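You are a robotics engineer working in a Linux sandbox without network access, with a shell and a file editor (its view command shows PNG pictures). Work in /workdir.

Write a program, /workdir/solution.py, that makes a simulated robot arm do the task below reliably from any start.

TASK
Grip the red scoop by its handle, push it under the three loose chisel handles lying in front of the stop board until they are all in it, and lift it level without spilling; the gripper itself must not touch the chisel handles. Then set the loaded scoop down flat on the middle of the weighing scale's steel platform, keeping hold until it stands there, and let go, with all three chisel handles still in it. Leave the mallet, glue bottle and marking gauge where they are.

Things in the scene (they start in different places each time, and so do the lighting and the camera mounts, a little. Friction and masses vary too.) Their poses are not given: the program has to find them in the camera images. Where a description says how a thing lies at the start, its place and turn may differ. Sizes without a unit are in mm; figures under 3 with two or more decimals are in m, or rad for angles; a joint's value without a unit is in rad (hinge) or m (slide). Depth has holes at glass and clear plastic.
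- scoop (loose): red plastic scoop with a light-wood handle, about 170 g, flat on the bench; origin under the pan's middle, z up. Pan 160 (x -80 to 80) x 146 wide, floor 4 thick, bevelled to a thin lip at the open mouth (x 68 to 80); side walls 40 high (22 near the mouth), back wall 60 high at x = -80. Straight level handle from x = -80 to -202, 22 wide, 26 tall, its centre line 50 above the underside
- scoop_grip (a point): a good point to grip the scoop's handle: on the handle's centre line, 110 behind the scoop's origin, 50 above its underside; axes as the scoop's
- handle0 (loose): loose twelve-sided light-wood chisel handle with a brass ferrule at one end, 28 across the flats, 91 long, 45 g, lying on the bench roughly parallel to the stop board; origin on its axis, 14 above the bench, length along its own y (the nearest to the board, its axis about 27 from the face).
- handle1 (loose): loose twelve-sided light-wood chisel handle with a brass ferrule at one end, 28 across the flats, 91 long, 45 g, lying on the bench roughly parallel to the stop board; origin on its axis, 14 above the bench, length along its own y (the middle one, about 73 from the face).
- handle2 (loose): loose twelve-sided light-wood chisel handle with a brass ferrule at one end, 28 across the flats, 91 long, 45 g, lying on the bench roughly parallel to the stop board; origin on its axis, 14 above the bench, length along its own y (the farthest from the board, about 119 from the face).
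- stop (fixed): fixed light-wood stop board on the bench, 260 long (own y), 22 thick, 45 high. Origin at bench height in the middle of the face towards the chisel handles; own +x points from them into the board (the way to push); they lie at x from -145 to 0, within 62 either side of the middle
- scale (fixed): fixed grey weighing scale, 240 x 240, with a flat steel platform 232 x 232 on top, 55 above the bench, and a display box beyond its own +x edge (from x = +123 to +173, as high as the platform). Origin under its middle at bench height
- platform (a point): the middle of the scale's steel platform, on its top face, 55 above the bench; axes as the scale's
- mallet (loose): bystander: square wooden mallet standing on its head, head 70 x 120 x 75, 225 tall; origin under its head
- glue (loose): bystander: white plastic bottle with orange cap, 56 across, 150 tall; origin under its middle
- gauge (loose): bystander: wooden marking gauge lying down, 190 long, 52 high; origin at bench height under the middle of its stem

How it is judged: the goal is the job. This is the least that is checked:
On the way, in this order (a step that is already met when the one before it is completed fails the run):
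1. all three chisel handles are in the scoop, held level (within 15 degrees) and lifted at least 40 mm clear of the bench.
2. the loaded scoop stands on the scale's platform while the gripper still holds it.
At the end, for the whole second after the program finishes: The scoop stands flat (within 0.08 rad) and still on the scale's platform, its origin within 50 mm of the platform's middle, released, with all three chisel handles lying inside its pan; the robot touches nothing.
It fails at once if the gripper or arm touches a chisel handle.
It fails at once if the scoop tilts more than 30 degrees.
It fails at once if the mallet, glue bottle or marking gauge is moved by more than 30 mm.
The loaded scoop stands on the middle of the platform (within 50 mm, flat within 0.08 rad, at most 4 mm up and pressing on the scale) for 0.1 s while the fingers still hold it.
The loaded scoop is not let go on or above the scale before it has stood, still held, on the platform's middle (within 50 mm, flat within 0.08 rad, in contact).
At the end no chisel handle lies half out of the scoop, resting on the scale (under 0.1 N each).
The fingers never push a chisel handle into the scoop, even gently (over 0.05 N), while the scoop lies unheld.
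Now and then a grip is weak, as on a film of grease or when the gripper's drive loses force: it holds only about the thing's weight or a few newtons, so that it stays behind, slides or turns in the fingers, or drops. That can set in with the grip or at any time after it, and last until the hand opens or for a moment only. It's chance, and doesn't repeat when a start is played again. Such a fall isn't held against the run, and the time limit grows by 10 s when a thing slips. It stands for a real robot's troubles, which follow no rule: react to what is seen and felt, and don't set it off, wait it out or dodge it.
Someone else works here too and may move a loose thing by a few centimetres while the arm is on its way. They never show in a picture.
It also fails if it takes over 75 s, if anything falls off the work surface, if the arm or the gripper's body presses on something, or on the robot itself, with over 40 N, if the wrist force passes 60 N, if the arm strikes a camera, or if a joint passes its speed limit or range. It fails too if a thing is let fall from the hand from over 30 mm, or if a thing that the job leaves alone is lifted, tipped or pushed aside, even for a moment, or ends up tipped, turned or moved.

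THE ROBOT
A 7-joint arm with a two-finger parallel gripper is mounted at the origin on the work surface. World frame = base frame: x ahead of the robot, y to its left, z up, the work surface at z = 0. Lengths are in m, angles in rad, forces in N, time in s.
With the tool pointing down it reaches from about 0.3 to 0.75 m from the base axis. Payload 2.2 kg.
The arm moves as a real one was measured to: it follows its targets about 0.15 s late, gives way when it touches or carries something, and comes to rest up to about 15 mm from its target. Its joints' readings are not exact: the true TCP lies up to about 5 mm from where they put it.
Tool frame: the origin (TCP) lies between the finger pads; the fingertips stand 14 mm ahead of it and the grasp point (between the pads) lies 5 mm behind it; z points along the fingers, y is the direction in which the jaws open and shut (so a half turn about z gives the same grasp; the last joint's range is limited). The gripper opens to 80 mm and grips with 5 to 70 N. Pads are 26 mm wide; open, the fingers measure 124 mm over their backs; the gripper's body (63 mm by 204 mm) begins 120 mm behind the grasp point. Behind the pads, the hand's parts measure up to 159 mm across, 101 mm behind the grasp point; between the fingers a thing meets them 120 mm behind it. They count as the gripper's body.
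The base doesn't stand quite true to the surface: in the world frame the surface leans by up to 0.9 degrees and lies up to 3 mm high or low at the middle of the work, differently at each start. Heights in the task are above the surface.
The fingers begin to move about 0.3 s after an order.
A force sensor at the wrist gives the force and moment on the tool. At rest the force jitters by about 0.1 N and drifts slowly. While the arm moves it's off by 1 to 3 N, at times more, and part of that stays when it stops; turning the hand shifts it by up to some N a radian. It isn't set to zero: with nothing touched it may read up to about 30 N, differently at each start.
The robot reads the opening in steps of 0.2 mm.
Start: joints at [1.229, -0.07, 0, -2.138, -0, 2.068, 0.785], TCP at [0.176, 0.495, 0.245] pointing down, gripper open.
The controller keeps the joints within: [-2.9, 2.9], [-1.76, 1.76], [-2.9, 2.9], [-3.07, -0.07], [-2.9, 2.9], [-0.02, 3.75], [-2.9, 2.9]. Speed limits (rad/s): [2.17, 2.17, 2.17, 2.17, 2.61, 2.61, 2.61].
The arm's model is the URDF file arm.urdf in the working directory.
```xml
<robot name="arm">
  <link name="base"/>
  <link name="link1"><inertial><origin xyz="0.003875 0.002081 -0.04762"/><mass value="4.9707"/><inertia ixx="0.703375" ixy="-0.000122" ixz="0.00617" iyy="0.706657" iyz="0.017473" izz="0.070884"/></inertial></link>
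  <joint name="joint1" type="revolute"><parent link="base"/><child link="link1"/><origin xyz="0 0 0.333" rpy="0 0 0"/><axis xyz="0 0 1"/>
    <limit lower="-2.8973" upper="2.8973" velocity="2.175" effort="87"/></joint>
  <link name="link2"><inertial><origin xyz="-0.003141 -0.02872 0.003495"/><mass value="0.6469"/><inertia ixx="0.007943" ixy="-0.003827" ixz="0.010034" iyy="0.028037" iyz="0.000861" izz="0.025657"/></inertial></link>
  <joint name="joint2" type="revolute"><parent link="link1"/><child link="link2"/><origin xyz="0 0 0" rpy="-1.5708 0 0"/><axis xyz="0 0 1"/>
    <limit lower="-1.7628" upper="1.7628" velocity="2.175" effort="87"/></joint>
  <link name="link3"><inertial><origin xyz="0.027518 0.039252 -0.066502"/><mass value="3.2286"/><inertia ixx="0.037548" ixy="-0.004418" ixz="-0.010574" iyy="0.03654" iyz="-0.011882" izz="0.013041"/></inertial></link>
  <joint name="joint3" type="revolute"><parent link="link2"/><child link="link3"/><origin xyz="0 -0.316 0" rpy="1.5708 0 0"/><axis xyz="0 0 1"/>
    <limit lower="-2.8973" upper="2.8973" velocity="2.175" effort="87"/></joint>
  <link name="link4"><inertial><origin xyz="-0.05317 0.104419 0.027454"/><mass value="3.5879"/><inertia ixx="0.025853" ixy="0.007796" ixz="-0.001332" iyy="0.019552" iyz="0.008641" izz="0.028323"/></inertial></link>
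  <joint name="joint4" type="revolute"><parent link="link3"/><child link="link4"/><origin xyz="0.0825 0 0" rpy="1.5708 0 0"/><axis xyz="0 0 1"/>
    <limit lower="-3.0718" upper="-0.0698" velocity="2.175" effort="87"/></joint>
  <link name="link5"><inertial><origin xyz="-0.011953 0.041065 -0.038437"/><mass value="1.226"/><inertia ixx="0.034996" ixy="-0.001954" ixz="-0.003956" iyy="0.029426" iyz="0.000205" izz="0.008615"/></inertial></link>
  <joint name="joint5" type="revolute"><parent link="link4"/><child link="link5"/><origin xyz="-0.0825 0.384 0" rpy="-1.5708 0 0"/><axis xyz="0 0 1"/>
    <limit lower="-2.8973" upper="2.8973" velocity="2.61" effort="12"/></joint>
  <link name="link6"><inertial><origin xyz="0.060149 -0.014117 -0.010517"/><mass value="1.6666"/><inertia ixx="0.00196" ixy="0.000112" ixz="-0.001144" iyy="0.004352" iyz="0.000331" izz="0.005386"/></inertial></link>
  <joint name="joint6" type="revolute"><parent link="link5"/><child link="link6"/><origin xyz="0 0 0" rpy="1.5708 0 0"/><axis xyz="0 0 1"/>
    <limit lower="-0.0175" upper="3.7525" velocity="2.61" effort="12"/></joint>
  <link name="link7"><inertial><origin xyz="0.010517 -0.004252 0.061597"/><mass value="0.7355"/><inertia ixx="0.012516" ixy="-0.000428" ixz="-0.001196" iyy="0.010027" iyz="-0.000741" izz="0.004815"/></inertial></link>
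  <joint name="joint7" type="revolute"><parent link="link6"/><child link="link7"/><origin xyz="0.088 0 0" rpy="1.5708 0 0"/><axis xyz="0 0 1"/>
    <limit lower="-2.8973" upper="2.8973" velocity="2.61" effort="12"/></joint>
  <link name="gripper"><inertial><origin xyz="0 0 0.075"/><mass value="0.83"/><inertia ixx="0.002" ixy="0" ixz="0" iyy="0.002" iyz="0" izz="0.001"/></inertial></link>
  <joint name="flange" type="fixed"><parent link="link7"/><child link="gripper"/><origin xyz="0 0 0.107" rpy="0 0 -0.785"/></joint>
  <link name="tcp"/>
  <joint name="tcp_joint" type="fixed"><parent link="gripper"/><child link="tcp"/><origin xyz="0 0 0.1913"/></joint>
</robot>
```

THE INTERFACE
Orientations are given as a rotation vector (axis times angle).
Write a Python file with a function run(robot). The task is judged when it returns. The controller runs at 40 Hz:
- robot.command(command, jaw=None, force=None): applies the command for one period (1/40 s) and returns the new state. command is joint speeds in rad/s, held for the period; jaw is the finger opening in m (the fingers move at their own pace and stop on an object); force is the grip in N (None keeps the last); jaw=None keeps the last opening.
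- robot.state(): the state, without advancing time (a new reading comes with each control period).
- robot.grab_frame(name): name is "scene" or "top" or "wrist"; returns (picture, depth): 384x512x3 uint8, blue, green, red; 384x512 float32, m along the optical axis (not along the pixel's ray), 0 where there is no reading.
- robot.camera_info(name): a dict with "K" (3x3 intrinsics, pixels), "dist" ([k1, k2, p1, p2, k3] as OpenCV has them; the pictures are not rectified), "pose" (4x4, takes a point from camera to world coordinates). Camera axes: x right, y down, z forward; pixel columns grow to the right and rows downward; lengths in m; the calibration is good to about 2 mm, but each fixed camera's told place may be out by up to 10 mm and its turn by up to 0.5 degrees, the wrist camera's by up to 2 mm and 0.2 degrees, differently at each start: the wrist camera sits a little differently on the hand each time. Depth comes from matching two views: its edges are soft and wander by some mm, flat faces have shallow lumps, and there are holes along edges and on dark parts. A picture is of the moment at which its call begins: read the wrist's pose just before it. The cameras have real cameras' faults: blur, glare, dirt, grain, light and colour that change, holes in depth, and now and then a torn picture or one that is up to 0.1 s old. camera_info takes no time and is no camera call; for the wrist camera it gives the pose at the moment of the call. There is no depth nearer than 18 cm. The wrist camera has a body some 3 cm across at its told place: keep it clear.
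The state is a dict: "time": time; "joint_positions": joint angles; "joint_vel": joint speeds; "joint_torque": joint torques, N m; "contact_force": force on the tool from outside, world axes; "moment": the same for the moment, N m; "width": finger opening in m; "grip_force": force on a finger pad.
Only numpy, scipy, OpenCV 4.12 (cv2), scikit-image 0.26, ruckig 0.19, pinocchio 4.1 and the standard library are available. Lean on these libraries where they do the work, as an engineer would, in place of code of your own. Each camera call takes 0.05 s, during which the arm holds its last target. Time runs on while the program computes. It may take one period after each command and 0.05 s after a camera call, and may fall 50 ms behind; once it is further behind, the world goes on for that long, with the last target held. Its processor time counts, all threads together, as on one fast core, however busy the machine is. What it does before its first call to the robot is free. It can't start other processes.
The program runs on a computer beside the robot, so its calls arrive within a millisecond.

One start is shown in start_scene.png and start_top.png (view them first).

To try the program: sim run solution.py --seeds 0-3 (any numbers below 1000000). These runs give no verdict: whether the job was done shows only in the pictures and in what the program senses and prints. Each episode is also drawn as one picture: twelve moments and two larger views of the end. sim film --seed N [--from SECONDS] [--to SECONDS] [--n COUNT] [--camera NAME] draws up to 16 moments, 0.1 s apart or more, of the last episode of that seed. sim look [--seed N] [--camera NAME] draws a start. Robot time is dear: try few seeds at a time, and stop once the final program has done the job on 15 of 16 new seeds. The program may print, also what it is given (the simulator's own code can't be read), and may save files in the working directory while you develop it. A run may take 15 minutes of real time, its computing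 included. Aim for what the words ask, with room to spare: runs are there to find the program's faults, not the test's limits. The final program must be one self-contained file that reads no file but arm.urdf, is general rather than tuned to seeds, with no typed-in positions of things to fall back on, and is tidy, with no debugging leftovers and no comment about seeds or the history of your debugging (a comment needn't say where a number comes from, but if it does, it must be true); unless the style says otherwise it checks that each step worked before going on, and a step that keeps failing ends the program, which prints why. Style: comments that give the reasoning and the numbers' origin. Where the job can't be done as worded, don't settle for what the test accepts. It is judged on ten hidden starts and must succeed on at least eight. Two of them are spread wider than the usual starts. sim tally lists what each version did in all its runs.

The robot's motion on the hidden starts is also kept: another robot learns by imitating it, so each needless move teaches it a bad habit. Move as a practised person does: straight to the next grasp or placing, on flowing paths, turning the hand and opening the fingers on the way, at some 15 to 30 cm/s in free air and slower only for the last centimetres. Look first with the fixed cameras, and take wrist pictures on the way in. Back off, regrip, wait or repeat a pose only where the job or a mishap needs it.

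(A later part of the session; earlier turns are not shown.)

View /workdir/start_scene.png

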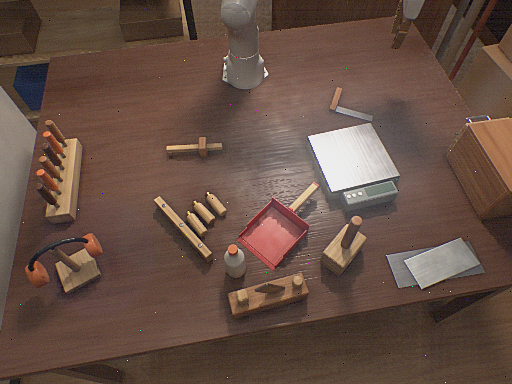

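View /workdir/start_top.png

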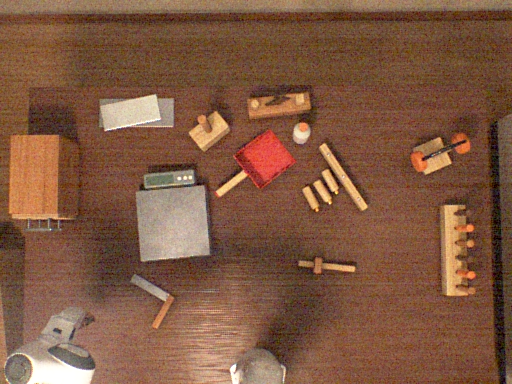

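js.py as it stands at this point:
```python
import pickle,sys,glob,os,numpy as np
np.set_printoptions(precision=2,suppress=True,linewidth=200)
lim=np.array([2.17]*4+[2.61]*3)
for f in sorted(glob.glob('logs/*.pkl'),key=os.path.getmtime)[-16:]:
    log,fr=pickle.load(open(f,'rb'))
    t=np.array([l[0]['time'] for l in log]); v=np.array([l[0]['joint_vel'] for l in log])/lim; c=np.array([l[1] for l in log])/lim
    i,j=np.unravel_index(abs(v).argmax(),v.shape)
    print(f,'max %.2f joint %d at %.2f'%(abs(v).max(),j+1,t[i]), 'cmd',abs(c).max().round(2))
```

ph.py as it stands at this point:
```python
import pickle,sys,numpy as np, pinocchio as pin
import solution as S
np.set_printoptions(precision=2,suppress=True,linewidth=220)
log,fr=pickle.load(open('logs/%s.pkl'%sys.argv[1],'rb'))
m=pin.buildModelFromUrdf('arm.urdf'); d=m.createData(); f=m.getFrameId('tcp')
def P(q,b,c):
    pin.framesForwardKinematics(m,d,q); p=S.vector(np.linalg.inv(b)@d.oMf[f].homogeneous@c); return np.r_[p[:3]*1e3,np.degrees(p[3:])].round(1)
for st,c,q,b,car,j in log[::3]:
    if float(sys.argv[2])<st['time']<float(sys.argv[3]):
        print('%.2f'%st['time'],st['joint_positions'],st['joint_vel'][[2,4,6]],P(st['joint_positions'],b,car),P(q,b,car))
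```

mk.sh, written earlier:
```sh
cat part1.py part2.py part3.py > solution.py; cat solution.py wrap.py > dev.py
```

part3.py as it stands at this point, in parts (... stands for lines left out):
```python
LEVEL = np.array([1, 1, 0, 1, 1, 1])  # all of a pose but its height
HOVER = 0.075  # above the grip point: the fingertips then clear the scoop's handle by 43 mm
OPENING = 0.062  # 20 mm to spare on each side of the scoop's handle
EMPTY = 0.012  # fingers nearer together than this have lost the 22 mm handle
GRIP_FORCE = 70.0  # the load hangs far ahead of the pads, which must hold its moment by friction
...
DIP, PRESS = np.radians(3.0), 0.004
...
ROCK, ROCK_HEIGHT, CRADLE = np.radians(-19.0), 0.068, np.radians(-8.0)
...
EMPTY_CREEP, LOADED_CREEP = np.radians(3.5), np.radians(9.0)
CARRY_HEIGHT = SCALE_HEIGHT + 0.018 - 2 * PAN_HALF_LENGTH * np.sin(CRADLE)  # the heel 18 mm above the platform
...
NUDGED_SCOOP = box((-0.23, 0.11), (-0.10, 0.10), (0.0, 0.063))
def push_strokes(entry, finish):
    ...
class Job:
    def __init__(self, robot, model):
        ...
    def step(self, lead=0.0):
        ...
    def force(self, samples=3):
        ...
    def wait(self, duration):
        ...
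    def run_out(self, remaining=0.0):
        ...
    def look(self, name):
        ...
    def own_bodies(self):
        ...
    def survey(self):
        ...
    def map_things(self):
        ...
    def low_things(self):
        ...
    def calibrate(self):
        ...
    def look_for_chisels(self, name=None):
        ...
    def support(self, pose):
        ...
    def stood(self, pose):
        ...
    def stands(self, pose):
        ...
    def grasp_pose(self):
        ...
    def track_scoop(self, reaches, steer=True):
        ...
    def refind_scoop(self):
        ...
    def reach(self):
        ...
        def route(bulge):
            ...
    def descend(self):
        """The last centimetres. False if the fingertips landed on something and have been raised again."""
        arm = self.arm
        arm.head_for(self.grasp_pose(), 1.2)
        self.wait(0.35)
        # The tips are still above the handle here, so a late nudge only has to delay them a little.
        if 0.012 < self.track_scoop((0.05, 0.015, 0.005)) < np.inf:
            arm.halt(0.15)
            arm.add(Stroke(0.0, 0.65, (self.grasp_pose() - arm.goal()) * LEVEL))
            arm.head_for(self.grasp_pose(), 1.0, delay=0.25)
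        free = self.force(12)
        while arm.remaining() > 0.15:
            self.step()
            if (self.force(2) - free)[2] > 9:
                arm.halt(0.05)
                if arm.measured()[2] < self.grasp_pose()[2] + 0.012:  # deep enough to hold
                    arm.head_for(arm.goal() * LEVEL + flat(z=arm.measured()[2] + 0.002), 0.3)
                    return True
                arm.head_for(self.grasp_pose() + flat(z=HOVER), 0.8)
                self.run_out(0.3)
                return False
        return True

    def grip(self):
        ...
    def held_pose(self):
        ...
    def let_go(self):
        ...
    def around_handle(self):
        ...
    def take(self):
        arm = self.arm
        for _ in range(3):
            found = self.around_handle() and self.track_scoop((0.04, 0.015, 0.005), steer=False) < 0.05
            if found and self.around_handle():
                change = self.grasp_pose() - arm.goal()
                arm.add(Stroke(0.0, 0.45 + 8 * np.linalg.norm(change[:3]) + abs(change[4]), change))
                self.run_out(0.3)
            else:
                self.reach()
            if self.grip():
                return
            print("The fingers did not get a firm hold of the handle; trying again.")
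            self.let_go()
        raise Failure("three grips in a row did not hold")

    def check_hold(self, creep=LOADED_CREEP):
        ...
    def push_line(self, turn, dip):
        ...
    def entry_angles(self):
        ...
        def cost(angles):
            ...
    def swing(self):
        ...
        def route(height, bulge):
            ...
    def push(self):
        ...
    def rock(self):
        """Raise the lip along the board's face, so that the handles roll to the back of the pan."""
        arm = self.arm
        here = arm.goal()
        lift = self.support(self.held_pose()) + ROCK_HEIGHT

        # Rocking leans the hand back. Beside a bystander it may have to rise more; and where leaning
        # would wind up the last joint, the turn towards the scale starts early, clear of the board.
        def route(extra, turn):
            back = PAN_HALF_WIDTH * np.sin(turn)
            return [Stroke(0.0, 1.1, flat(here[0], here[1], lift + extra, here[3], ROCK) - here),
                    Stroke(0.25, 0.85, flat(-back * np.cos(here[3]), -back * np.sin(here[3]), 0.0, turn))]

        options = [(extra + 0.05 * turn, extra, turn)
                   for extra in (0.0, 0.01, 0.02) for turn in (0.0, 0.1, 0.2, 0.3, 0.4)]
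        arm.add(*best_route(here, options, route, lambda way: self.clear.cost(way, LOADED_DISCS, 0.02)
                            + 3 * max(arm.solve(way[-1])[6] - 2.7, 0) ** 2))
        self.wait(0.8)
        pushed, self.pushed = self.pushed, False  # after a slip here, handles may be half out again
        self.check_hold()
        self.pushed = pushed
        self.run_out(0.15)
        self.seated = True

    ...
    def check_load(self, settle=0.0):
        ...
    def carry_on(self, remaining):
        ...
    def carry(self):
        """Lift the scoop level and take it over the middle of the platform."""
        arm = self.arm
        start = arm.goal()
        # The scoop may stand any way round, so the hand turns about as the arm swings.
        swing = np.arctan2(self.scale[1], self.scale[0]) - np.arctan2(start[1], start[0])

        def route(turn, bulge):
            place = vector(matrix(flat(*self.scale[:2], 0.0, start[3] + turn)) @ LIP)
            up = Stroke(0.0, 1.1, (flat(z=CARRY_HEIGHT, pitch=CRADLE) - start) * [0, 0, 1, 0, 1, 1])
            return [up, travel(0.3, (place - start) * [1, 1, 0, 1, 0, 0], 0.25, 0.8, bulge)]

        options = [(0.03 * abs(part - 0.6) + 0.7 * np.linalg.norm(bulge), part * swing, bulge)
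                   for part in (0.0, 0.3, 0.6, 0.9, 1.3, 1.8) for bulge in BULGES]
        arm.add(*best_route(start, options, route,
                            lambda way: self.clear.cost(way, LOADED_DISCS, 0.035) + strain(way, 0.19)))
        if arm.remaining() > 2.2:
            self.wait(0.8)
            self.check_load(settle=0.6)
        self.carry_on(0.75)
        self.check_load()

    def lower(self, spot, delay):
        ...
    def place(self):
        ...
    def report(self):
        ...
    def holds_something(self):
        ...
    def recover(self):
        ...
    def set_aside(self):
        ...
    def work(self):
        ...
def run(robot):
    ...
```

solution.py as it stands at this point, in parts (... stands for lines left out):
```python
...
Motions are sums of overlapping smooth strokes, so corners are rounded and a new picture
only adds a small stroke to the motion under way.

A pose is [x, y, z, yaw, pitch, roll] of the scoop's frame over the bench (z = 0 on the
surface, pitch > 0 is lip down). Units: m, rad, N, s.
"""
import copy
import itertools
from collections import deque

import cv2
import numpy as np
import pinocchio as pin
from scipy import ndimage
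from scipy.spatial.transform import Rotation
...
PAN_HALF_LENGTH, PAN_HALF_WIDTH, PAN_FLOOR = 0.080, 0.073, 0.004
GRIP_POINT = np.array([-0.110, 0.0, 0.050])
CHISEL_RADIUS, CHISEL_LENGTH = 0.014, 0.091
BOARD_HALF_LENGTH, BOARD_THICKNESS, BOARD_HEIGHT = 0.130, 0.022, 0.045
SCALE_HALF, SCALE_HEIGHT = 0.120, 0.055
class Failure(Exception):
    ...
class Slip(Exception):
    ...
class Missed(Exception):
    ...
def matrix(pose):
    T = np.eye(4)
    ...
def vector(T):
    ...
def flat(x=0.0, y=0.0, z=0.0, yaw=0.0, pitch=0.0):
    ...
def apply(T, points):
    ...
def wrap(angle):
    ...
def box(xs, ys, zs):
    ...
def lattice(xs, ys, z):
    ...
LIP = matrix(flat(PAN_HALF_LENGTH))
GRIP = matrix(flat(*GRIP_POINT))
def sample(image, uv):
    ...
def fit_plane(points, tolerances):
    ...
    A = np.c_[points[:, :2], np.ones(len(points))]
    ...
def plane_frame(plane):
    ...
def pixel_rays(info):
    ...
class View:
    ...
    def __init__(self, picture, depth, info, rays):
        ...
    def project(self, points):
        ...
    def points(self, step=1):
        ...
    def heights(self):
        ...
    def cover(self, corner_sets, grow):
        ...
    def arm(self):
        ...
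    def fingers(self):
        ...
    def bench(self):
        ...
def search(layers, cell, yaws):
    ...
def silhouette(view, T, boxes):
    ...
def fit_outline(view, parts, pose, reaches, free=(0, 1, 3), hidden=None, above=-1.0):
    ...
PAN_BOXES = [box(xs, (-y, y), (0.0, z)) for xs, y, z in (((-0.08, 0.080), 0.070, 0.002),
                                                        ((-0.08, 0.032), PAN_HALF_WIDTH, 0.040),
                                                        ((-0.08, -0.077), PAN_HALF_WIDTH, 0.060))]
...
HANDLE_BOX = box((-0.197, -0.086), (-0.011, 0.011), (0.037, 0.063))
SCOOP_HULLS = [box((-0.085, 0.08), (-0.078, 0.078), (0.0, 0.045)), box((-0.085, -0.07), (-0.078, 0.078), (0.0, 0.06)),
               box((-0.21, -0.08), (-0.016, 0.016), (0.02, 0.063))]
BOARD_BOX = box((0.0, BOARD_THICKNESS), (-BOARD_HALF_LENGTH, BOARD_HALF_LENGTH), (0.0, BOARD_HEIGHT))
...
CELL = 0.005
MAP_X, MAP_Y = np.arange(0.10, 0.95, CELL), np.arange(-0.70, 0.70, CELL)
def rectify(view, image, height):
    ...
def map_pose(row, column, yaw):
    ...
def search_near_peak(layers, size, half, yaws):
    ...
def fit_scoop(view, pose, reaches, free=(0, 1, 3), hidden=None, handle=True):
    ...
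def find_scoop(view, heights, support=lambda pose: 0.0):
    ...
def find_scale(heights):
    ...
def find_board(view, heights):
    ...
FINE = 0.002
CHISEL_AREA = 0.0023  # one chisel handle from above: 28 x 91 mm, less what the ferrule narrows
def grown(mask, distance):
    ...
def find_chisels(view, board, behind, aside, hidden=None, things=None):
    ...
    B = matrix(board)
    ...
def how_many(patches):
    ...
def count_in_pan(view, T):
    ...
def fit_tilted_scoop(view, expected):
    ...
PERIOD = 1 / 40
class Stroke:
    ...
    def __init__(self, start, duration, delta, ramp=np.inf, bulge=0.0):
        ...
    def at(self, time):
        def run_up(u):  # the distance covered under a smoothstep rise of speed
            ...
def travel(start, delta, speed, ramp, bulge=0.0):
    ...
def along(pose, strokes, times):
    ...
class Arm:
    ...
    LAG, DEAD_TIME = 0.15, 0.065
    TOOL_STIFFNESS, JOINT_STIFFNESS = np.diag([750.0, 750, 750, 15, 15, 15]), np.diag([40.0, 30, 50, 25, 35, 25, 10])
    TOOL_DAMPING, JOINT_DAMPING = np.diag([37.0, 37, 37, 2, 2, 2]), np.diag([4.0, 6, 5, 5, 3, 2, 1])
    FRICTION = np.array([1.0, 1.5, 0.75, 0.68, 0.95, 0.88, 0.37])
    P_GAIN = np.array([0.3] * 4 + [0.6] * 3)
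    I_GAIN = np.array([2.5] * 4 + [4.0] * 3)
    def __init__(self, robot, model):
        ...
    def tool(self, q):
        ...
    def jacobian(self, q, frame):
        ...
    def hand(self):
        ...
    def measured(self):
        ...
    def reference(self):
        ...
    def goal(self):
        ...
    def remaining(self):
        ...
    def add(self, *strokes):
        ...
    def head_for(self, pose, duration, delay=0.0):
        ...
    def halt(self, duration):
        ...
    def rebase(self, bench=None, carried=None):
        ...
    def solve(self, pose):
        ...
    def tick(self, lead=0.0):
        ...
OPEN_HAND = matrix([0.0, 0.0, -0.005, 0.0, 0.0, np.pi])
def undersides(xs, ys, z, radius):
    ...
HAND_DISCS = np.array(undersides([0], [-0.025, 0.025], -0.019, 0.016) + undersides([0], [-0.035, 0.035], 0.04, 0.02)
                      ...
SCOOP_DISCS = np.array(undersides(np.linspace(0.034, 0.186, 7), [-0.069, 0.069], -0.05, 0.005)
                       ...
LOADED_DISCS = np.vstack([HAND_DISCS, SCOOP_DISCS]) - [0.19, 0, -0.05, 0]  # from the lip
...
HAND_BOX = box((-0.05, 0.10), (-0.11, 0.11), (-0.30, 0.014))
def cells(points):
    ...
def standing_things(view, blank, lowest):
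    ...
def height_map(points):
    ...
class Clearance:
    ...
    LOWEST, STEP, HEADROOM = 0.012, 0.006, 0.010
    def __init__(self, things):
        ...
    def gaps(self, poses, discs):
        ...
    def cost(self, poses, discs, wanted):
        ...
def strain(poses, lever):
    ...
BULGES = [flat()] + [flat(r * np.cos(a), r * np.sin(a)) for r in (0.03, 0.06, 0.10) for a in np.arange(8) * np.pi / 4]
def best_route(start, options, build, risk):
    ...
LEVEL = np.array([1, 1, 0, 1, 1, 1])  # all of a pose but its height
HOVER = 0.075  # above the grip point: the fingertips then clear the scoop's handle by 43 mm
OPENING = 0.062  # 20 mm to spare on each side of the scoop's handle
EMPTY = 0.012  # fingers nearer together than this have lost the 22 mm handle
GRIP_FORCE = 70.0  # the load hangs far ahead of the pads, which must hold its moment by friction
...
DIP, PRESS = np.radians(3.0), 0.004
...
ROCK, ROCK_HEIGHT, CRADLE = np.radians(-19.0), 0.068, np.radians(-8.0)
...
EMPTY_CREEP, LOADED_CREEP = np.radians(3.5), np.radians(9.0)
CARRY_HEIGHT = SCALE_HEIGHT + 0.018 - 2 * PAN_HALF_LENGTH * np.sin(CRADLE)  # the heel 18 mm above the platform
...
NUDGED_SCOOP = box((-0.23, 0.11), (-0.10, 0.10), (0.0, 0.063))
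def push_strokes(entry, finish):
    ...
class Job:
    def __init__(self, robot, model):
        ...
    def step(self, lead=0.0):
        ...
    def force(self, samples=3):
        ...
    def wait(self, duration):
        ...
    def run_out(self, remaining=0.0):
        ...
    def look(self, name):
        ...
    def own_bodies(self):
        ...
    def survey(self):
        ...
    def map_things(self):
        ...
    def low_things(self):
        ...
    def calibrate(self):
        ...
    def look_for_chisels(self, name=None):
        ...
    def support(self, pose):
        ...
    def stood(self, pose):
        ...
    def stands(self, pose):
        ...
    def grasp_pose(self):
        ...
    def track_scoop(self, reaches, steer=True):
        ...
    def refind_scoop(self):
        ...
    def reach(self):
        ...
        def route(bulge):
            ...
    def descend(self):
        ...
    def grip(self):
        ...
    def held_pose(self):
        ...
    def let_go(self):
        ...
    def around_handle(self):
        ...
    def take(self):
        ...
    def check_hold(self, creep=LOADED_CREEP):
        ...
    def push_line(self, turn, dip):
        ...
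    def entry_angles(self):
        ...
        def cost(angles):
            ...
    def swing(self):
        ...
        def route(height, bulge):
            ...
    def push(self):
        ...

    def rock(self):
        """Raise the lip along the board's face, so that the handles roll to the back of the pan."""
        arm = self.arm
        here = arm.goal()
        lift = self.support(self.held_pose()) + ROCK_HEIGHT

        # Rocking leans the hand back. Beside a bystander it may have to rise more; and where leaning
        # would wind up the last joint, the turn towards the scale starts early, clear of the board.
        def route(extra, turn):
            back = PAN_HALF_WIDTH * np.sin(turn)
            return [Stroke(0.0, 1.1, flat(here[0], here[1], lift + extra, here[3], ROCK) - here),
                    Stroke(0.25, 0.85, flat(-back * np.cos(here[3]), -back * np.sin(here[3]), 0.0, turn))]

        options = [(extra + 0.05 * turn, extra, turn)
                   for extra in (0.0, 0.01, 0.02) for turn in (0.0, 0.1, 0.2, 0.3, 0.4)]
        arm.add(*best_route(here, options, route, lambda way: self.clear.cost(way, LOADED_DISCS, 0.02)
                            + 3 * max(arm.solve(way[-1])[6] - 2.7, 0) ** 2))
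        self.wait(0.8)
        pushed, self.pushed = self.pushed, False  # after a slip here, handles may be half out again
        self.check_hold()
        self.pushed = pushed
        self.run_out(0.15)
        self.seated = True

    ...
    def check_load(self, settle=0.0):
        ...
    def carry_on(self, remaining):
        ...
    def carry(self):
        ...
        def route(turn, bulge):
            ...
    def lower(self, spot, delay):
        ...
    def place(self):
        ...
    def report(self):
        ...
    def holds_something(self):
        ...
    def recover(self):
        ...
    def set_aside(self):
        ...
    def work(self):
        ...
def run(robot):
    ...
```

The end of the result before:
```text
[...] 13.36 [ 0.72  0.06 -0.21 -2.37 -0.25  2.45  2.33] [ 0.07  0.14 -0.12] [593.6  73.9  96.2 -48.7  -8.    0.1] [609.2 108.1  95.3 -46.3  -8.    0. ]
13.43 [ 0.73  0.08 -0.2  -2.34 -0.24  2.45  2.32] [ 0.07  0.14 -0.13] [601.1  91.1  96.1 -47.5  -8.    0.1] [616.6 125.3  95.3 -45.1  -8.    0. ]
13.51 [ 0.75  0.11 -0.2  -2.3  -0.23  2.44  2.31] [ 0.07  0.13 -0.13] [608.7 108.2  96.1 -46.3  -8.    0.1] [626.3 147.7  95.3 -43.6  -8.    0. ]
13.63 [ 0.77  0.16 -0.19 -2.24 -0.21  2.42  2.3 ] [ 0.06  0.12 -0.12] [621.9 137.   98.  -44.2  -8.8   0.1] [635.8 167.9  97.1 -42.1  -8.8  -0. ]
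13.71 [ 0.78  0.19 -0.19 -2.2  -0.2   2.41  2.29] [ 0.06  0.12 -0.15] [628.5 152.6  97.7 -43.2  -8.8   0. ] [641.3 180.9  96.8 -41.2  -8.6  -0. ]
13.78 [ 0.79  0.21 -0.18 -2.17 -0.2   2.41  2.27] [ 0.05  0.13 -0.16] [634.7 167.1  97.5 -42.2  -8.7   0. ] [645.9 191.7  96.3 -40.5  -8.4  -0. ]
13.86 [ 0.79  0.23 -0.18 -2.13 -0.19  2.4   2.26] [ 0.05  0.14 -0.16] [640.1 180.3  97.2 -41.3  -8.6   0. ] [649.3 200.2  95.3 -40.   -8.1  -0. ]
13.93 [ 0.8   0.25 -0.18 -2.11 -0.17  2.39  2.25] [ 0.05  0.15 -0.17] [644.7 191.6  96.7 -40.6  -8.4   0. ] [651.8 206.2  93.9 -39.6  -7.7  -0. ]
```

```bash
cd /workdir && python3 - <<'E'
def sub(f,a,b):
    s=open(f).read(); assert s.count(a)==1,(f,a,s.count(a)); open(f,'w').write(s.replace(a,b))
sub('part3.py','''            back = PAN_HALF_WIDTH * np.sin(turn)
            return [Stroke(0.0, 1.1, flat(here[0], here[1], lift + extra, here[3], ROCK) - here),
                    Stroke(0.25, 0.85, flat(-back * np.cos(here[3]), -back * np.sin(here[3]), 0.0, turn))]
''','''            back = PAN_HALF_WIDTH * np.sin(turn)
            lean = flat(here[0], here[1], lift + extra, here[3], ROCK) - here
            away = flat(-back * np.cos(here[3]), -back * np.sin(here[3]), 0.0, turn)
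            # Near the base this takes the wrist joints far; the time keeps them to about half their limit.
            duration = np.clip(1.5 * abs(arm.solve(here + lean + away) - arm.q).max(), 1.1, 2.0)
            return [Stroke(0.0, duration, lean), Stroke(0.23 * duration, 0.77 * duration, away)]
''')
sub('part3.py','''        self.wait(0.8)
        pushed, self.pushed''','''        self.run_out(0.3)
        pushed, self.pushed''')
E
sh mk.sh
cat > rk.py <<'E'
import numpy as np, pinocchio as pin, solution as S, types
np.set_printoptions(precision=2,suppress=True,linewidth=200)
m=pin.buildModelFromUrdf('arm.urdf')
class R:
    def __init__(s): s.q=np.array([1.229,-0.07,0,-2.138,0,2.068,0.785]); s.t=0
    def state(s): return {'time':s.t,'joint_positions':s.q.copy()}
    def command(s,c,j,f): s.t+=.025; s.q=s.arm.q.copy(); return s.state()
for x,y,yaw in [(.47,-.25,-91.5),(.43,-.25,-92),(.43,-.22,-102),(.47,-.22,-105),(.40,-.25,-85),(.55,-.25,-100),(.6,-.28,-80)]:
    r=R(); a=S.Arm(r,m); r.arm=a
    a.rebase(carried=S.OPEN_HAND@np.linalg.inv(S.GRIP)@S.LIP)
    def go(p,d):
        a.head_for(p,d)
        while a.remaining()>0: a.tick()
    go(S.flat(.70,-.1,0,-.4),3); Y=np.radians(yaw)
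    go(S.flat(x-.16*np.cos(Y),y-.16*np.sin(Y),0,Y+.17,S.DIP),2.5); go(S.flat(x,y,0,Y,S.DIP),2)
    j=types.SimpleNamespace(arm=a,support=lambda p:0,held_pose=lambda:0,pushed=True,check_hold=lambda:0,clear=types.SimpleNamespace(cost=lambda *k:0))
    Q=[];E=[]
    def ro(rem):
        while a.remaining()>rem-0.15:
            a.tick(); Q.append(a.q); E.append(S.vector(a.tool(a.q)@a.carried)-a.reference())
    j.run_out=ro; q0=a.q
    S.Job.rock(j); Q=np.array(Q)
    print((x,y,yaw),'T %.2f'%(len(Q)*.025),'turn %.2f'%(a.goal()[3]-Y),'speed',(abs(np.diff(Q,axis=0)).max(0)*40/m.velocityLimit).max().round(2),'q7 %.2f'%Q[:,6].max(),'q4 %.2f'%Q[:,3].min(),'err',abs(np.array(E)).max(0)*[1e3,1e3,1e3,57,57,57])
E
python3 rk.py
```

```text
(0.47, -0.25, -91.5) T 1.55 turn 0.40 speed 0.52 q7 2.73 q4 -2.77 err [0. 0. 0. 0. 0. 0.]
(0.43, -0.25, -92) T 1.50 turn 0.40 speed 0.51 q7 2.73 q4 -2.89 err [0. 0. 0. 0. 0. 0.]
(0.43, -0.22, -102) T 1.28 turn 0.40 speed 0.49 q7 2.82 q4 -2.71 err [7.95 1.69 0.06 2.58 0.02 0.84]
(0.47, -0.22, -105) T 1.20 turn 0.40 speed 0.47 q7 2.82 q4 -2.55 err [0.18 0.03 0.   0.06 0.   0.02]
(0.4, -0.25, -85) T 1.58 turn 0.40 speed 0.52 q7 2.66 q4 -2.99 err [46.59  7.4  39.66  1.63  2.68  4.19]
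(0.55, -0.25, -100) T 1.10 turn 0.00 speed 0.36 q7 2.67 q4 -2.08 err [0. 0. 0. 0. 0. 0.]
(0.6, -0.28, -80) T 1.10 turn 0.00 speed 0.44 q7 2.43 q4 -2.22 err [0. 0. 0. 0. 0. 0.]
```

```bash
cd /workdir && cat t3.py | head -40; cat > bd.py <<'E'
import pickle,glob,numpy as np, solution as S
out=[]
for f in sorted(glob.glob('logs/????.pkl')):
    try:
        log,fr=pickle.load(open(f,'rb'))
        n,i,st,(p,d)=[x for x in fr if x[0]=='top'][0]
    except Exception as e: continue
    v=S.View(p,d,dict(i),S.pixel_rays(i)); v.pose=np.linalg.inv(v.bench())@v.pose
    b=S.find_board(v,S.rectify(v,v.heights(),.05))
    if b is not None: out.append(np.r_[b[:2]*1e3,np.degrees(b[3])].round())
print(np.array(sorted(map(tuple,out))))
E
python3 bd.py
```

```text
from solution import *
import solution as S
from viz import load
import pickle,time
np.set_printoptions(precision=4,suppress=True,linewidth=200)
class R:
    def __init__(s,d):s.d=d;s.k=0
    def state(s):return s.d['state']
    def camera_info(s,n):return dict(s.d[n+'_info'])
    def grab_frame(s,n):s.k+=1;return s.d[n][s.k//3%2]
m=pin.buildModelFromUrdf('arm.urdf');ims=[];bad=[]
for i in range(12):
    j=Job(R(load(i)),m);t=time.process_time();j.survey();t=time.process_time()-t
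    p=np.vstack(j.chisels);turn=j.entry_angles();e,f=j.push_line(*turn);way=along(e,push_strokes(e,f),np.linspace(0,1.8,20))
    print(i,j.main_camera,len(j.chisels),'%.2f'%how_many(j.chisels),np.array([p[:,0].min(),p[:,1].min(),p[:,1].max()]),'turn',np.degrees(turn),j.clear.gaps(way,LOADED_DISCS).min().round(3),j.scene_error[3].round(3),'%.2f'%t,end=' ')
    j.pushing_began=True
    for n in ('top','scene'):
        v=j.look_for_chisels(n);print(len(j.chisels),'%.2f'%how_many(j.chisels),end=' ')
        if len(j.chisels)!=3:
            im=cv2.resize(j.robot.d[n][0][0],None,fx=3,fy=3)
            for p in j.chisels:
                u=v.project(apply(matrix(j.board),p));cv2.polylines(im,[cv2.convexHull((u*3+1).astype('i4'))],True,(0,255,0));print(sample(v.heights(),u[None]).mean().round(3),round(how_many([p]),2),end='|')
            bad.append(im[330:930,300:1250])
    a=j.arm
    for s in np.linspace(0,1,130):
        a.q=a.solve(a.bench@matrix(j.grasp_pose()*s+(1-s)*a.goal())@np.linalg.inv(OPEN_HAND))
    g=vector(matrix(e)@np.linalg.inv(LIP)@GRIP)
    for s in np.linspace(0,1,60):
        T=a.bench@matrix(g*s+(1-s)*j.grasp_pose())@np.linalg.inv(OPEN_HAND);a.q=a.solve(T)
    print(a.q.round(2),abs(a.tool(a.q)-T).max().round(4))
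    ims.append(cv2.applyColorMap(np.clip(j.things_map*1000,0,255).astype('u1'),cv2.COLORMAP_TURBO)[::-1,::-1])
cv2.imwrite('m.png',cv2.resize(np.vstack([np.hstack(ims[k:k+3]) for k in range(0,12,3)]),None,fx=1.7,fy=1.7,interpolation=0))

if bad:bad+=[bad[0]*0]*(len(bad)%2);cv2.imwrite('m2.png',np.vstack([np.hstack(bad[k:k+2]) for k in range(0,len(bad),2)]))[[ 419. -274.  -98.]
 [ 448. -311.  -91.]
 [ 476. -242.  -92.]
 [ 482. -288.  -96.]
 [ 526. -457.  -82.]
 [ 530. -447. -115.]
 [ 535. -376. -119.]
 [ 539. -248. -101.]
 [ 540. -351.  -96.]
 [ 591. -307.  -93.]
 [ 632. -329.  -98.]
 [ 636. -290.  -92.]
 [ 663. -224.  -56.]]
```

```bash
cd /workdir && python3 - <<'E'
s=open('rk.py').read()
s=s.replace("for x,y,yaw in [(.47,-.25,-91.5),(.43,-.25,-92),(.43,-.22,-102),(.47,-.22,-105),(.40,-.25,-85),(.55,-.25,-100),(.6,-.28,-80)]:","import itertools\nfor x,y,yaw in itertools.product((.39,.42,.46),(-.22,-.28),(-65,-80,-95,-110)):")
s=s.replace("'err',","'q0',q0[[3,6]],'err',")
open('rk.py','w').write(s)
E
python3 rk.py
```

```text
(0.39, -0.22, -65) T 1.33 turn 0.00 speed 0.54 q7 2.69 q4 -2.99 q0 [-2.96  1.81] err [41.45  7.24 32.96  1.38  2.06  3.87]
(0.39, -0.22, -80) T 1.40 turn 0.30 speed 0.52 q7 2.69 q4 -2.99 q0 [-2.84  2.05] err [62.68  1.47 51.13  2.13  2.83  6.05]
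(0.39, -0.22, -95) T 1.30 turn 0.40 speed 0.49 q7 2.79 q4 -2.95 q0 [-2.7   2.27] err [0. 0. 0. 0. 0. 0.]
(0.39, -0.22, -110) T 1.20 turn 0.40 speed 0.49 q7 2.82 q4 -2.70 q0 [-2.56  2.46] err [28.62  3.5   0.71  9.15  0.23  2.96]
(0.39, -0.28, -65) T 1.40 turn 0.00 speed 0.55 q7 2.60 q4 -2.99 q0 [-2.91  1.65] err [28.8  12.64 26.87  0.97  2.17  2.32]
(0.39, -0.28, -80) T 1.38 turn 0.10 speed 0.54 q7 2.73 q4 -2.94 q0 [-2.8   1.89] err [0. 0. 0. 0. 0. 0.]
(0.39, -0.28, -95) T 1.50 turn 0.40 speed 0.51 q7 2.71 q4 -2.97 q0 [-2.66  2.12] err [0. 0. 0. 0. 0. 0.]
(0.39, -0.28, -110) T 1.30 turn 0.40 speed 0.49 q7 2.82 q4 -2.73 q0 [-2.52  2.33] err [8.83 0.64 0.07 2.81 0.02 0.91]
(0.42, -0.22, -65) T 1.40 turn 0.00 speed 0.54 q7 2.70 q4 -2.97 q0 [-2.87  1.78] err [0. 0. 0. 0. 0. 0.]
(0.42, -0.22, -80) T 1.50 turn 0.30 speed 0.52 q7 2.72 q4 -2.99 q0 [-2.75  2.02] err [7.97 0.19 5.84 0.25 0.36 0.73]
(0.42, -0.22, -95) T 1.35 turn 0.40 speed 0.49 q7 2.79 q4 -2.86 q0 [-2.61  2.25] err [0. 0. 0. 0. 0. 0.]
(0.42, -0.22, -110) T 1.18 turn 0.40 speed 0.48 q7 2.82 q4 -2.61 q0 [-2.46  2.44] err [20.23  2.06  0.35  6.45  0.11  2.1 ]
(0.42, -0.28, -65) T 1.45 turn 0.00 speed 0.57 q7 2.60 q4 -2.96 q0 [-2.82  1.62] err [0. 0. 0. 0. 0. 0.]
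(0.42, -0.28, -80) T 1.43 turn 0.10 speed 0.54 q7 2.73 q4 -2.85 q0 [-2.71  1.87] err [0. 0. 0. 0. 0. 0.]
(0.42, -0.28, -95) T 1.53 turn 0.40 speed 0.51 q7 2.72 q4 -2.87 q0 [-2.57  2.1 ] err [0. 0. 0. 0. 0. 0.]
(0.42, -0.28, -110) T 1.28 turn 0.40 speed 0.49 q7 2.82 q4 -2.64 q0 [-2.42  2.31] err [2.37 0.14 0.   0.75 0.   0.25]
(0.46, -0.22, -65) T 1.43 turn 0.00 speed 0.55 q7 2.69 q4 -2.85 q0 [-2.75  1.74] err [0. 0. 0. 0. 0. 0.]
(0.46, -0.22, -80) T 1.55 turn 0.30 speed 0.52 q7 2.72 q4 -2.88 q0 [-2.62  1.99] err [0. 0. 0. 0. 0. 0.]
(0.46, -0.22, -95) T 1.38 turn 0.40 speed 0.5 q7 2.76 q4 -2.74 q0 [-2.47  2.22] err [0. 0. 0. 0. 0. 0.]
(0.46, -0.22, -110) T 1.10 turn 0.40 speed 0.45 q7 2.82 q4 -2.50 q0 [-2.32  2.42] err [3.49 0.2  0.01 1.11 0.   0.36]
(0.46, -0.28, -65) T 1.50 turn 0.00 speed 0.58 q7 2.58 q4 -2.84 q0 [-2.7   1.59] err [0. 0. 0. 0. 0. 0.]
(0.46, -0.28, -80) T 1.33 turn 0.00 speed 0.54 q7 2.72 q4 -2.66 q0 [-2.58  1.85] err [0. 0. 0. 0. 0. 0.]
(0.46, -0.28, -95) T 1.43 turn 0.30 speed 0.51 q7 2.74 q4 -2.68 q0 [-2.44  2.08] err [0. 0. 0. 0. 0. 0.]
(0.46, -0.28, -110) T 1.20 turn 0.40 speed 0.48 q7 2.76 q4 -2.52 q0 [-2.28  2.3 ] err [0. 0. 0. 0. 0. 0.]
```

```bash
cd /workdir && python3 - <<'E'
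s=open('part3.py').read()
a=s.index("        # Rocking leans the hand back."); b=s.index("        self.run_out(0.3)\n        pushed, self.pushed")
s=s[:a]+'''        # Rocking leans the hand back. Beside a bystander it may have to rise more. Near the base it
        # could wind up the last joint or fold the elbow too far: the turn towards the scale then
        # starts early, clear of the board, and the scoop drifts outwards along the board.
        def route(extra, turn, aside):
            lean = flat(here[0], here[1], lift + extra, here[3], ROCK) - here
            away = flat(*apply(matrix(flat(yaw=here[3])), np.array([-PAN_HALF_WIDTH * np.sin(turn), aside, 0.0])), turn)
            # The time keeps the joint that has farthest to go to about half its speed limit.
            duration = np.clip(1.5 * abs(arm.solve(here + lean + away) - arm.q).max(), 1.1, 2.0)
            return [Stroke(0.0, duration, lean), Stroke(0.23 * duration, 0.77 * duration, away)]

        def risk(way):
            q = arm.solve(way[-1])
            to_limit = np.minimum(q - arm.model.lowerPositionLimit, arm.model.upperPositionLimit - q)
            return self.clear.cost(way, LOADED_DISCS, 0.02) + 3 * np.sum(np.maximum(0.2 - to_limit, 0) ** 2)

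        options = [(extra + 0.05 * turn + 0.4 * aside, extra, turn, aside) for extra, turn, aside
                   in itertools.product((0.0, 0.01, 0.02), (0.0, 0.1, 0.2, 0.3, 0.4), (0.0, 0.03, 0.06))]
        arm.add(*best_route(here, options, route, risk))
'''+s[b:]
open('part3.py','w').write(s)
s=open('rk.py').read()
s=s.replace("S.Job.rock(j); Q","import time; g0=a.goal(); T0=time.process_time(); j.run_out=lambda rem:(TT.append(time.process_time()),ro(rem)); TT=[]; S.Job.rock(j); print('cpu %.3f'%(TT[0]-T0),'shift',(a.goal()-g0)[:3],end=' '); Q")
open('rk.py','w').write(s)
E
sh mk.sh; awk 'length>120{print FILENAME": "FNR": "length}' solution.py; python3 rk.py
```

```text
cpu 0.026 shift [0.05 0.03 0.07] (0.39, -0.22, -65) T 1.40 turn 0.00 speed 0.55 q7 2.73 q4 -2.99 q0 [-2.96  1.81] err [13.3   2.91  9.96  0.22  0.69  1.06]
cpu 0.053 shift [0.06 0.03 0.07] (0.39, -0.22, -80) T 1.35 turn 0.30 speed 0.5 q7 2.72 q4 -2.91 q0 [-2.84  2.05] err [0. 0. 0. 0. 0. 0.]
cpu 0.072 shift [0.06 0.02 0.09] (0.39, -0.22, -95) T 1.23 turn 0.40 speed 0.47 q7 2.75 q4 -2.77 q0 [-2.7   2.27] err [0. 0. 0. 0. 0. 0.]
cpu 0.060 shift [0.07 0.01 0.07] (0.39, -0.22, -110) T 1.10 turn 0.40 speed 0.43 q7 2.82 q4 -2.56 q0 [-2.56  2.46] err [5.79 0.37 0.03 1.84 0.01 0.6 ]
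cpu 0.024 shift [0.05 0.03 0.07] (0.39, -0.28, -65) T 1.48 turn 0.00 speed 0.56 q7 2.64 q4 -2.99 q0 [-2.91  1.65] err [0. 0. 0. 0. 0. 0.]
cpu 0.017 shift [0.   0.   0.08] (0.39, -0.28, -80) T 1.33 turn 0.00 speed 0.53 q7 2.74 q4 -2.87 q0 [-2.8   1.89] err [0. 0. 0. 0. 0. 0.]
cpu 0.052 shift [0.03 0.03 0.07] (0.39, -0.28, -95) T 1.50 turn 0.40 speed 0.5 q7 2.75 q4 -2.87 q0 [-2.66  2.12] err [0. 0. 0. 0. 0. 0.]
cpu 0.075 shift [0.07 0.01 0.07] (0.39, -0.28, -110) T 1.18 turn 0.40 speed 0.46 q7 2.77 q4 -2.57 q0 [-2.52  2.33] err [0. 0. 0. 0. 0. 0.]
cpu 0.009 shift [0.03 0.01 0.07] (0.42, -0.22, -65) T 1.43 turn 0.00 speed 0.55 q7 2.71 q4 -2.94 q0 [-2.87  1.78] err [0. 0. 0. 0. 0. 0.]
cpu 0.036 shift [0.03 0.03 0.07] (0.42, -0.22, -80) T 1.45 turn 0.30 speed 0.51 q7 2.72 q4 -2.91 q0 [-2.75  2.02] err [0. 0. 0. 0. 0. 0.]
cpu 0.069 shift [0.06 0.02 0.07] (0.42, -0.22, -95) T 1.30 turn 0.40 speed 0.48 q7 2.77 q4 -2.68 q0 [-2.61  2.25] err [0. 0. 0. 0. 0. 0.]
cpu 0.082 shift [0.07 0.01 0.07] (0.42, -0.22, -110) T 1.10 turn 0.40 speed 0.4 q7 2.77 q4 -2.46 q0 [-2.46  2.44] err [0. 0. 0. 0. 0. 0.]
cpu 0.011 shift [0.03 0.01 0.07] (0.42, -0.28, -65) T 1.48 turn 0.00 speed 0.56 q7 2.62 q4 -2.92 q0 [-2.82  1.62] err [0. 0. 0. 0. 0. 0.]
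cpu 0.003 shift [-0.    0.01  0.07] (0.42, -0.28, -80) T 1.43 turn 0.10 speed 0.54 q7 2.73 q4 -2.85 q0 [-2.71  1.87] err [0. 0. 0. 0. 0. 0.]
cpu 0.034 shift [0.   0.03 0.08] (0.42, -0.28, -95) T 1.53 turn 0.40 speed 0.51 q7 2.72 q4 -2.87 q0 [-2.57  2.1 ] err [0. 0. 0. 0. 0. 0.]
cpu 0.031 shift [ 0.06 -0.    0.07] (0.42, -0.28, -110) T 1.10 turn 0.30 speed 0.42 q7 2.71 q4 -2.42 q0 [-2.42  2.31] err [0. 0. 0. 0. 0. 0.]
cpu 0.002 shift [0.   0.   0.07] (0.46, -0.22, -65) T 1.43 turn 0.00 speed 0.55 q7 2.69 q4 -2.85 q0 [-2.75  1.74] err [0. 0. 0. 0. 0. 0.]
cpu 0.006 shift [-0.    0.02  0.07] (0.46, -0.22, -80) T 1.55 turn 0.30 speed 0.52 q7 2.72 q4 -2.88 q0 [-2.62  1.99] err [0. 0. 0. 0. 0. 0.]
cpu 0.028 shift [0.06 0.01 0.07] (0.46, -0.22, -95) T 1.10 turn 0.20 speed 0.45 q7 2.72 q4 -2.47 q0 [-2.47  2.22] err [0. 0. 0. 0. 0. 0.]
cpu 0.036 shift [0.07 0.01 0.07] (0.46, -0.22, -110) T 1.10 turn 0.40 speed 0.36 q7 2.69 q4 -2.33 q0 [-2.32  2.42] err [0. 0. 0. 0. 0. 0.]
cpu 0.001 shift [0.   0.   0.07] (0.46, -0.28, -65) T 1.50 turn 0.00 speed 0.58 q7 2.58 q4 -2.84 q0 [-2.7   1.59] err [0. 0. 0. 0. 0. 0.]
cpu 0.001 shift [0.   0.   0.07] (0.46, -0.28, -80) T 1.33 turn 0.00 speed 0.54 q7 2.72 q4 -2.66 q0 [-2.58  1.85] err [0. 0. 0. 0. 0. 0.]
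cpu 0.005 shift [ 0.03 -0.    0.07] (0.46, -0.28, -95) T 1.10 turn 0.00 speed 0.49 q7 2.71 q4 -2.45 q0 [-2.44  2.08] err [0. 0. 0. 0. 0. 0.]
cpu 0.016 shift [0.03 0.   0.07] (0.46, -0.28, -110) T 1.10 turn 0.20 speed 0.38 q7 2.70 q4 -2.28 q0 [-2.28  2.3 ] err [0. 0. 0. 0. 0. 0.]
```

```bash
cd /workdir && sim run dev.py --seeds 102 && python3 js.py | tail -1 && python3 ph.py bf9e 9.9 12 | cut -c1-160
```

```text
seed 102: ran (18.34 s, 0.12 s of it while the program computed)
  peaks (forces smoothed over 0.04 s; joint_speed as a share of its limit): {'wrist_N': 9.03, 'joint_speed': 0.51}; upsets: ['scoop was moved 26 mm at 2.7 s']
  printed:
    0.00-0.22 survey ('top', array([678.3, -94.2, -23.8]), array([ 475.8, -242. ,  -92.4]), array([607.5, 272.5]), 2.67)
    2.54-2.62 track_scoop 26.7
    2.89-2.97 track_scoop 46.8
    3.24-3.32 track_scoop 1.4
    3.64-3.72 track_scoop 0.8
    4.64-4.69 look_for_chisels (3, 2.67)
    5.12-5.17 check_hold (0.32, array([ 0.6,  0.2, -0.7,  0.1,  0.1,  0.1]))
    5.17-5.22 calibrate [ 469.1 -253.2  -91.5]
    0.22-5.22 take [644.2 -94.6   0.  -22.7   0.    0. ]
    5.22-5.22 entry_angles [10.  3.]
    5.87-5.94 check_hold (0.24, array([-0.1, -0.2, -0.2, -0.1,  0.2, -0.2]))
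    6.79-6.87 look_for_chisels (3, 2.67)
    7.04-7.12 check_hold (0.35, array([ 0.3, -0. ,  0. , -0. , -0.1, -0. ]))
    5.22-9.94 push [-0.9 -3.8 -3.8 -0.   3.3 -0. ]
       route risk 0.003 bulge 0.00 top 0.068
    10.74-10.82 check_hold (1.11, array([-1.2,  0. , -2.4,  0. ,  1.2, -0.2]))
    11.99-12.07 check_hold (3.36, array([-1. , -0.3, -2.8, -0.1,  1. ,  0. ]))
    13.37-13.44 check_hold (3.37, array([ 0.5,  0. ,  0.3,  0.1, -0.6,  0. ]))
    13.44-15.37 lower [594.1 263.2  56.7 -62.   -0.2   0.2]
    15.37-15.42 check_hold (3.42, array([-0.7, -0.3, -0.1, -0.1,  0.6,  0. ]))
    Done: the scoop stands 1 mm from the platform's middle with three chisel handles in it.
    q7 max 2.70
    log logs/bf9e.pkl
seed 102 drawn, picture: /workdir/pics/film_39_102.png
1 run
logs/bf9e.pkl max 0.51 joint 7 at 10.57 cmd 0.8
9.97 [ 0.18  0.13 -0.33 -2.48  0.19  2.59  2.08] [ 0.    0.04 -0.05] [ 465.4 -252.2   -3.8  -91.6    3.4   -0. ] [ 465.9 -262.1   -4.   -91.5    3.     0. ]
10.04 [ 0.18  0.13 -0.33 -2.48  0.19  2.58  2.08] [-0.    0.02 -0.03] [ 465.5 -252.2   -3.9  -91.5    3.5   -0.1] [ 465.9 -260.3   -3.6  -91.5    2.9    0. ]
10.12 [ 0.18  0.13 -0.33 -2.48  0.19  2.58  2.08] [-0. -0.  0.] [ 465.6 -252.    -3.9  -91.5    3.5   -0.1] [ 466.1 -254.4   -2.   -91.5    2.4    0. ]
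10.19 [ 0.18  0.13 -0.33 -2.48  0.19  2.58  2.08] [ 0.   -0.13  0.13] [ 465.5 -252.1   -3.6  -91.5    3.4   -0.1] [ 466.2 -250.1    1.2  -91.5    1.4    0. ]
10.27 [ 0.19  0.13 -0.33 -2.48  0.17  2.59  2.1 ] [-0.01 -0.3   0.32] [ 465.4 -252.6   -2.1  -91.5    2.9   -0.1] [ 466.5 -249.     6.5  -91.5   -0.2    0. ]
10.34 [ 0.2   0.13 -0.33 -2.48  0.14  2.59  2.13] [-0.06 -0.58  0.59] [ 465.3 -253.4    0.6  -91.5    1.8   -0.1] [ 468.3 -248.1   13.6  -91.5   -2.4    0. ]
10.42 [ 0.21  0.13 -0.34 -2.48  0.08  2.6   2.19] [-0.07 -0.85  0.95] [ 465.5 -254.3    5.   -91.5    0.1   -0.3] [ 472.6 -247.6   22.4  -91.5   -5.1    0. ]
10.49 [ 0.24  0.15 -0.34 -2.48  0.01  2.61  2.27] [-0.06 -1.07  1.23] [ 466.7 -253.8   10.3  -91.5   -2.3   -0.6] [ 479.7 -247.6   32.   -91.5   -8.     0. ]
10.57 [ 0.27  0.16 -0.35 -2.46 -0.07  2.61  2.37] [-0.06 -1.13  1.32] [ 471.8 -252.7   17.8  -91.5   -5.1   -0.7] [ 489.1 -247.8   41.6  -91.5  -10.9    0. ]
10.64 [ 0.29  0.19 -0.35 -2.44 -0.15  2.6   2.47] [-0.06 -1.06  1.24] [ 481.2 -250.9   26.9  -91.5   -8.1   -0.4] [ 499.6 -248.1   50.4  -91.5  -13.6    0. ]
10.72 [ 0.32  0.21 -0.36 -2.41 -0.23  2.59  2.55] [-0.11 -0.88  1.03] [ 491.6 -249.4   36.7  -91.5  -10.9   -0. ] [ 509.5 -248.3   57.5  -91.5  -15.8    0. ]
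10.84 [ 0.37  0.25 -0.38 -2.35 -0.31  2.55  2.65] [-0.21 -0.52  0.61] [ 505.7 -249.6   48.6  -91.6  -13.8    0. ] [ 521.5 -248.7   60.9  -91.5  -16.9   -0.2]
10.92 [ 0.4   0.27 -0.39 -2.32 -0.34  2.53  2.69] [-0.19 -0.26  0.34] [ 512.5 -251.    56.5  -91.7  -15.6    0. ] [ 525.  -248.8   63.3  -91.5  -17.6   -0.1]
10.99 [ 0.42  0.29 -0.41 -2.3  -0.35  2.52  2.7 ] [-0.25  0.01  0.09] [ 517.2 -251.2   60.9  -91.9  -16.7    0. ] [ 526.2 -248.8   64.7  -91.5  -18.1   -0.1]
11.07 [ 0.44  0.3  -0.43 -2.28 -0.35  2.51  2.7 ] [-0.28  0.01  0.  ] [ 522.4 -250.6   63.4  -91.7  -17.4    0. ] [ 526.3 -248.8   65.9  -91.5  -18.4   -0.1]
11.14 [ 0.47  0.31 -0.45 -2.27 -0.35  2.51  2.7 ] [-0.3   0.06  0.  ] [ 526.1 -249.7   64.5  -91.4  -18.     0.1] [ 526.2 -248.8   67.   -91.5  -18.7   -0. ]
11.22 [ 0.5   0.32 -0.47 -2.27 -0.34  2.51  2.7 ] [-0.31  0.12 -0.  ] [ 526.9 -248.4   64.5  -91.3  -18.4   -0. ] [ 526.2 -248.8   67.7  -91.5  -18.9   -0. ]
11.29 [ 0.53  0.33 -0.5  -2.27 -0.33  2.51  2.7 ] [-0.35  0.12  0.  ] [ 526.1 -247.9   64.7  -91.4  -18.8   -0.1] [ 526.2 -248.8   68.1  -91.5  -18.9   -0. ]
11.37 [ 0.56  0.34 -0.53 -2.27 -0.32  2.51  2.7 ] [-0.35  0.14 -0.06] [ 525.1 -248.7   65.8  -91.6  -19.    -0.1] [ 526.2 -248.8   68.7  -91.5  -18.7   -0. ]
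11.44 [ 0.58  0.34 -0.55 -2.27 -0.31  2.51  2.69] [-0.33  0.19 -0.17] [ 525.3 -249.6   67.9  -91.8  -19.1    0.1] [ 526.2 -248.8   70.   -91.5  -18.2   -0. ]
11.52 [ 0.6   0.34 -0.57 -2.27 -0.29  2.51  2.68] [-0.28  0.24 -0.25] [ 526.6 -250.2   70.   -91.8  -18.8    0.2] [ 526.2 -248.8   72.   -91.5  -17.4   -0. ]
11.59 [ 0.62  0.33 -0.59 -2.27 -0.27  2.51  2.66] [-0.22  0.28 -0.3 ] [ 527.2 -250.1   72.3  -91.8  -18.3    0.2] [ 526.3 -248.4   74.7  -91.5  -16.3   -0. ]
11.67 [ 0.63  0.32 -0.61 -2.27 -0.25  2.5   2.63] [-0.15  0.3  -0.34] [ 527.  -249.4   74.6  -91.7  -17.6    0. ] [ 526.7 -247.    78.   -91.4  -15.     0. ]
11.74 [ 0.63  0.3  -0.61 -2.27 -0.23  2.49  2.61] [-0.06  0.29 -0.37] [ 527.  -248.1   76.6  -91.6  -16.5   -0.1] [ 527.4 -243.8   81.6  -91.2  -13.5    0. ]
11.82 [ 0.63  0.28 -0.62 -2.27 -0.21  2.48  2.58] [ 0.    0.28 -0.38] [ 527.6 -245.9   78.9  -91.4  -15.3   -0.1] [ 528.7 -238.4   85.3  -90.8  -12.     0. ]
11.89 [ 0.63  0.26 -0.62 -2.27 -0.19  2.46  2.55] [-0.    0.27 -0.38] [ 528.9 -242.4   81.7  -91.1  -13.9   -0.2] [ 530.5 -230.5   88.6  -90.3  -10.7    0. ]
11.97 [ 0.63  0.24 -0.62 -2.27 -0.17  2.45  2.52] [ 0.    0.25 -0.34] [ 530.6 -237.5   84.9  -90.7  -12.5   -0.2] [ 533.  -220.1   91.3  -89.6   -9.6    0. ]
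```

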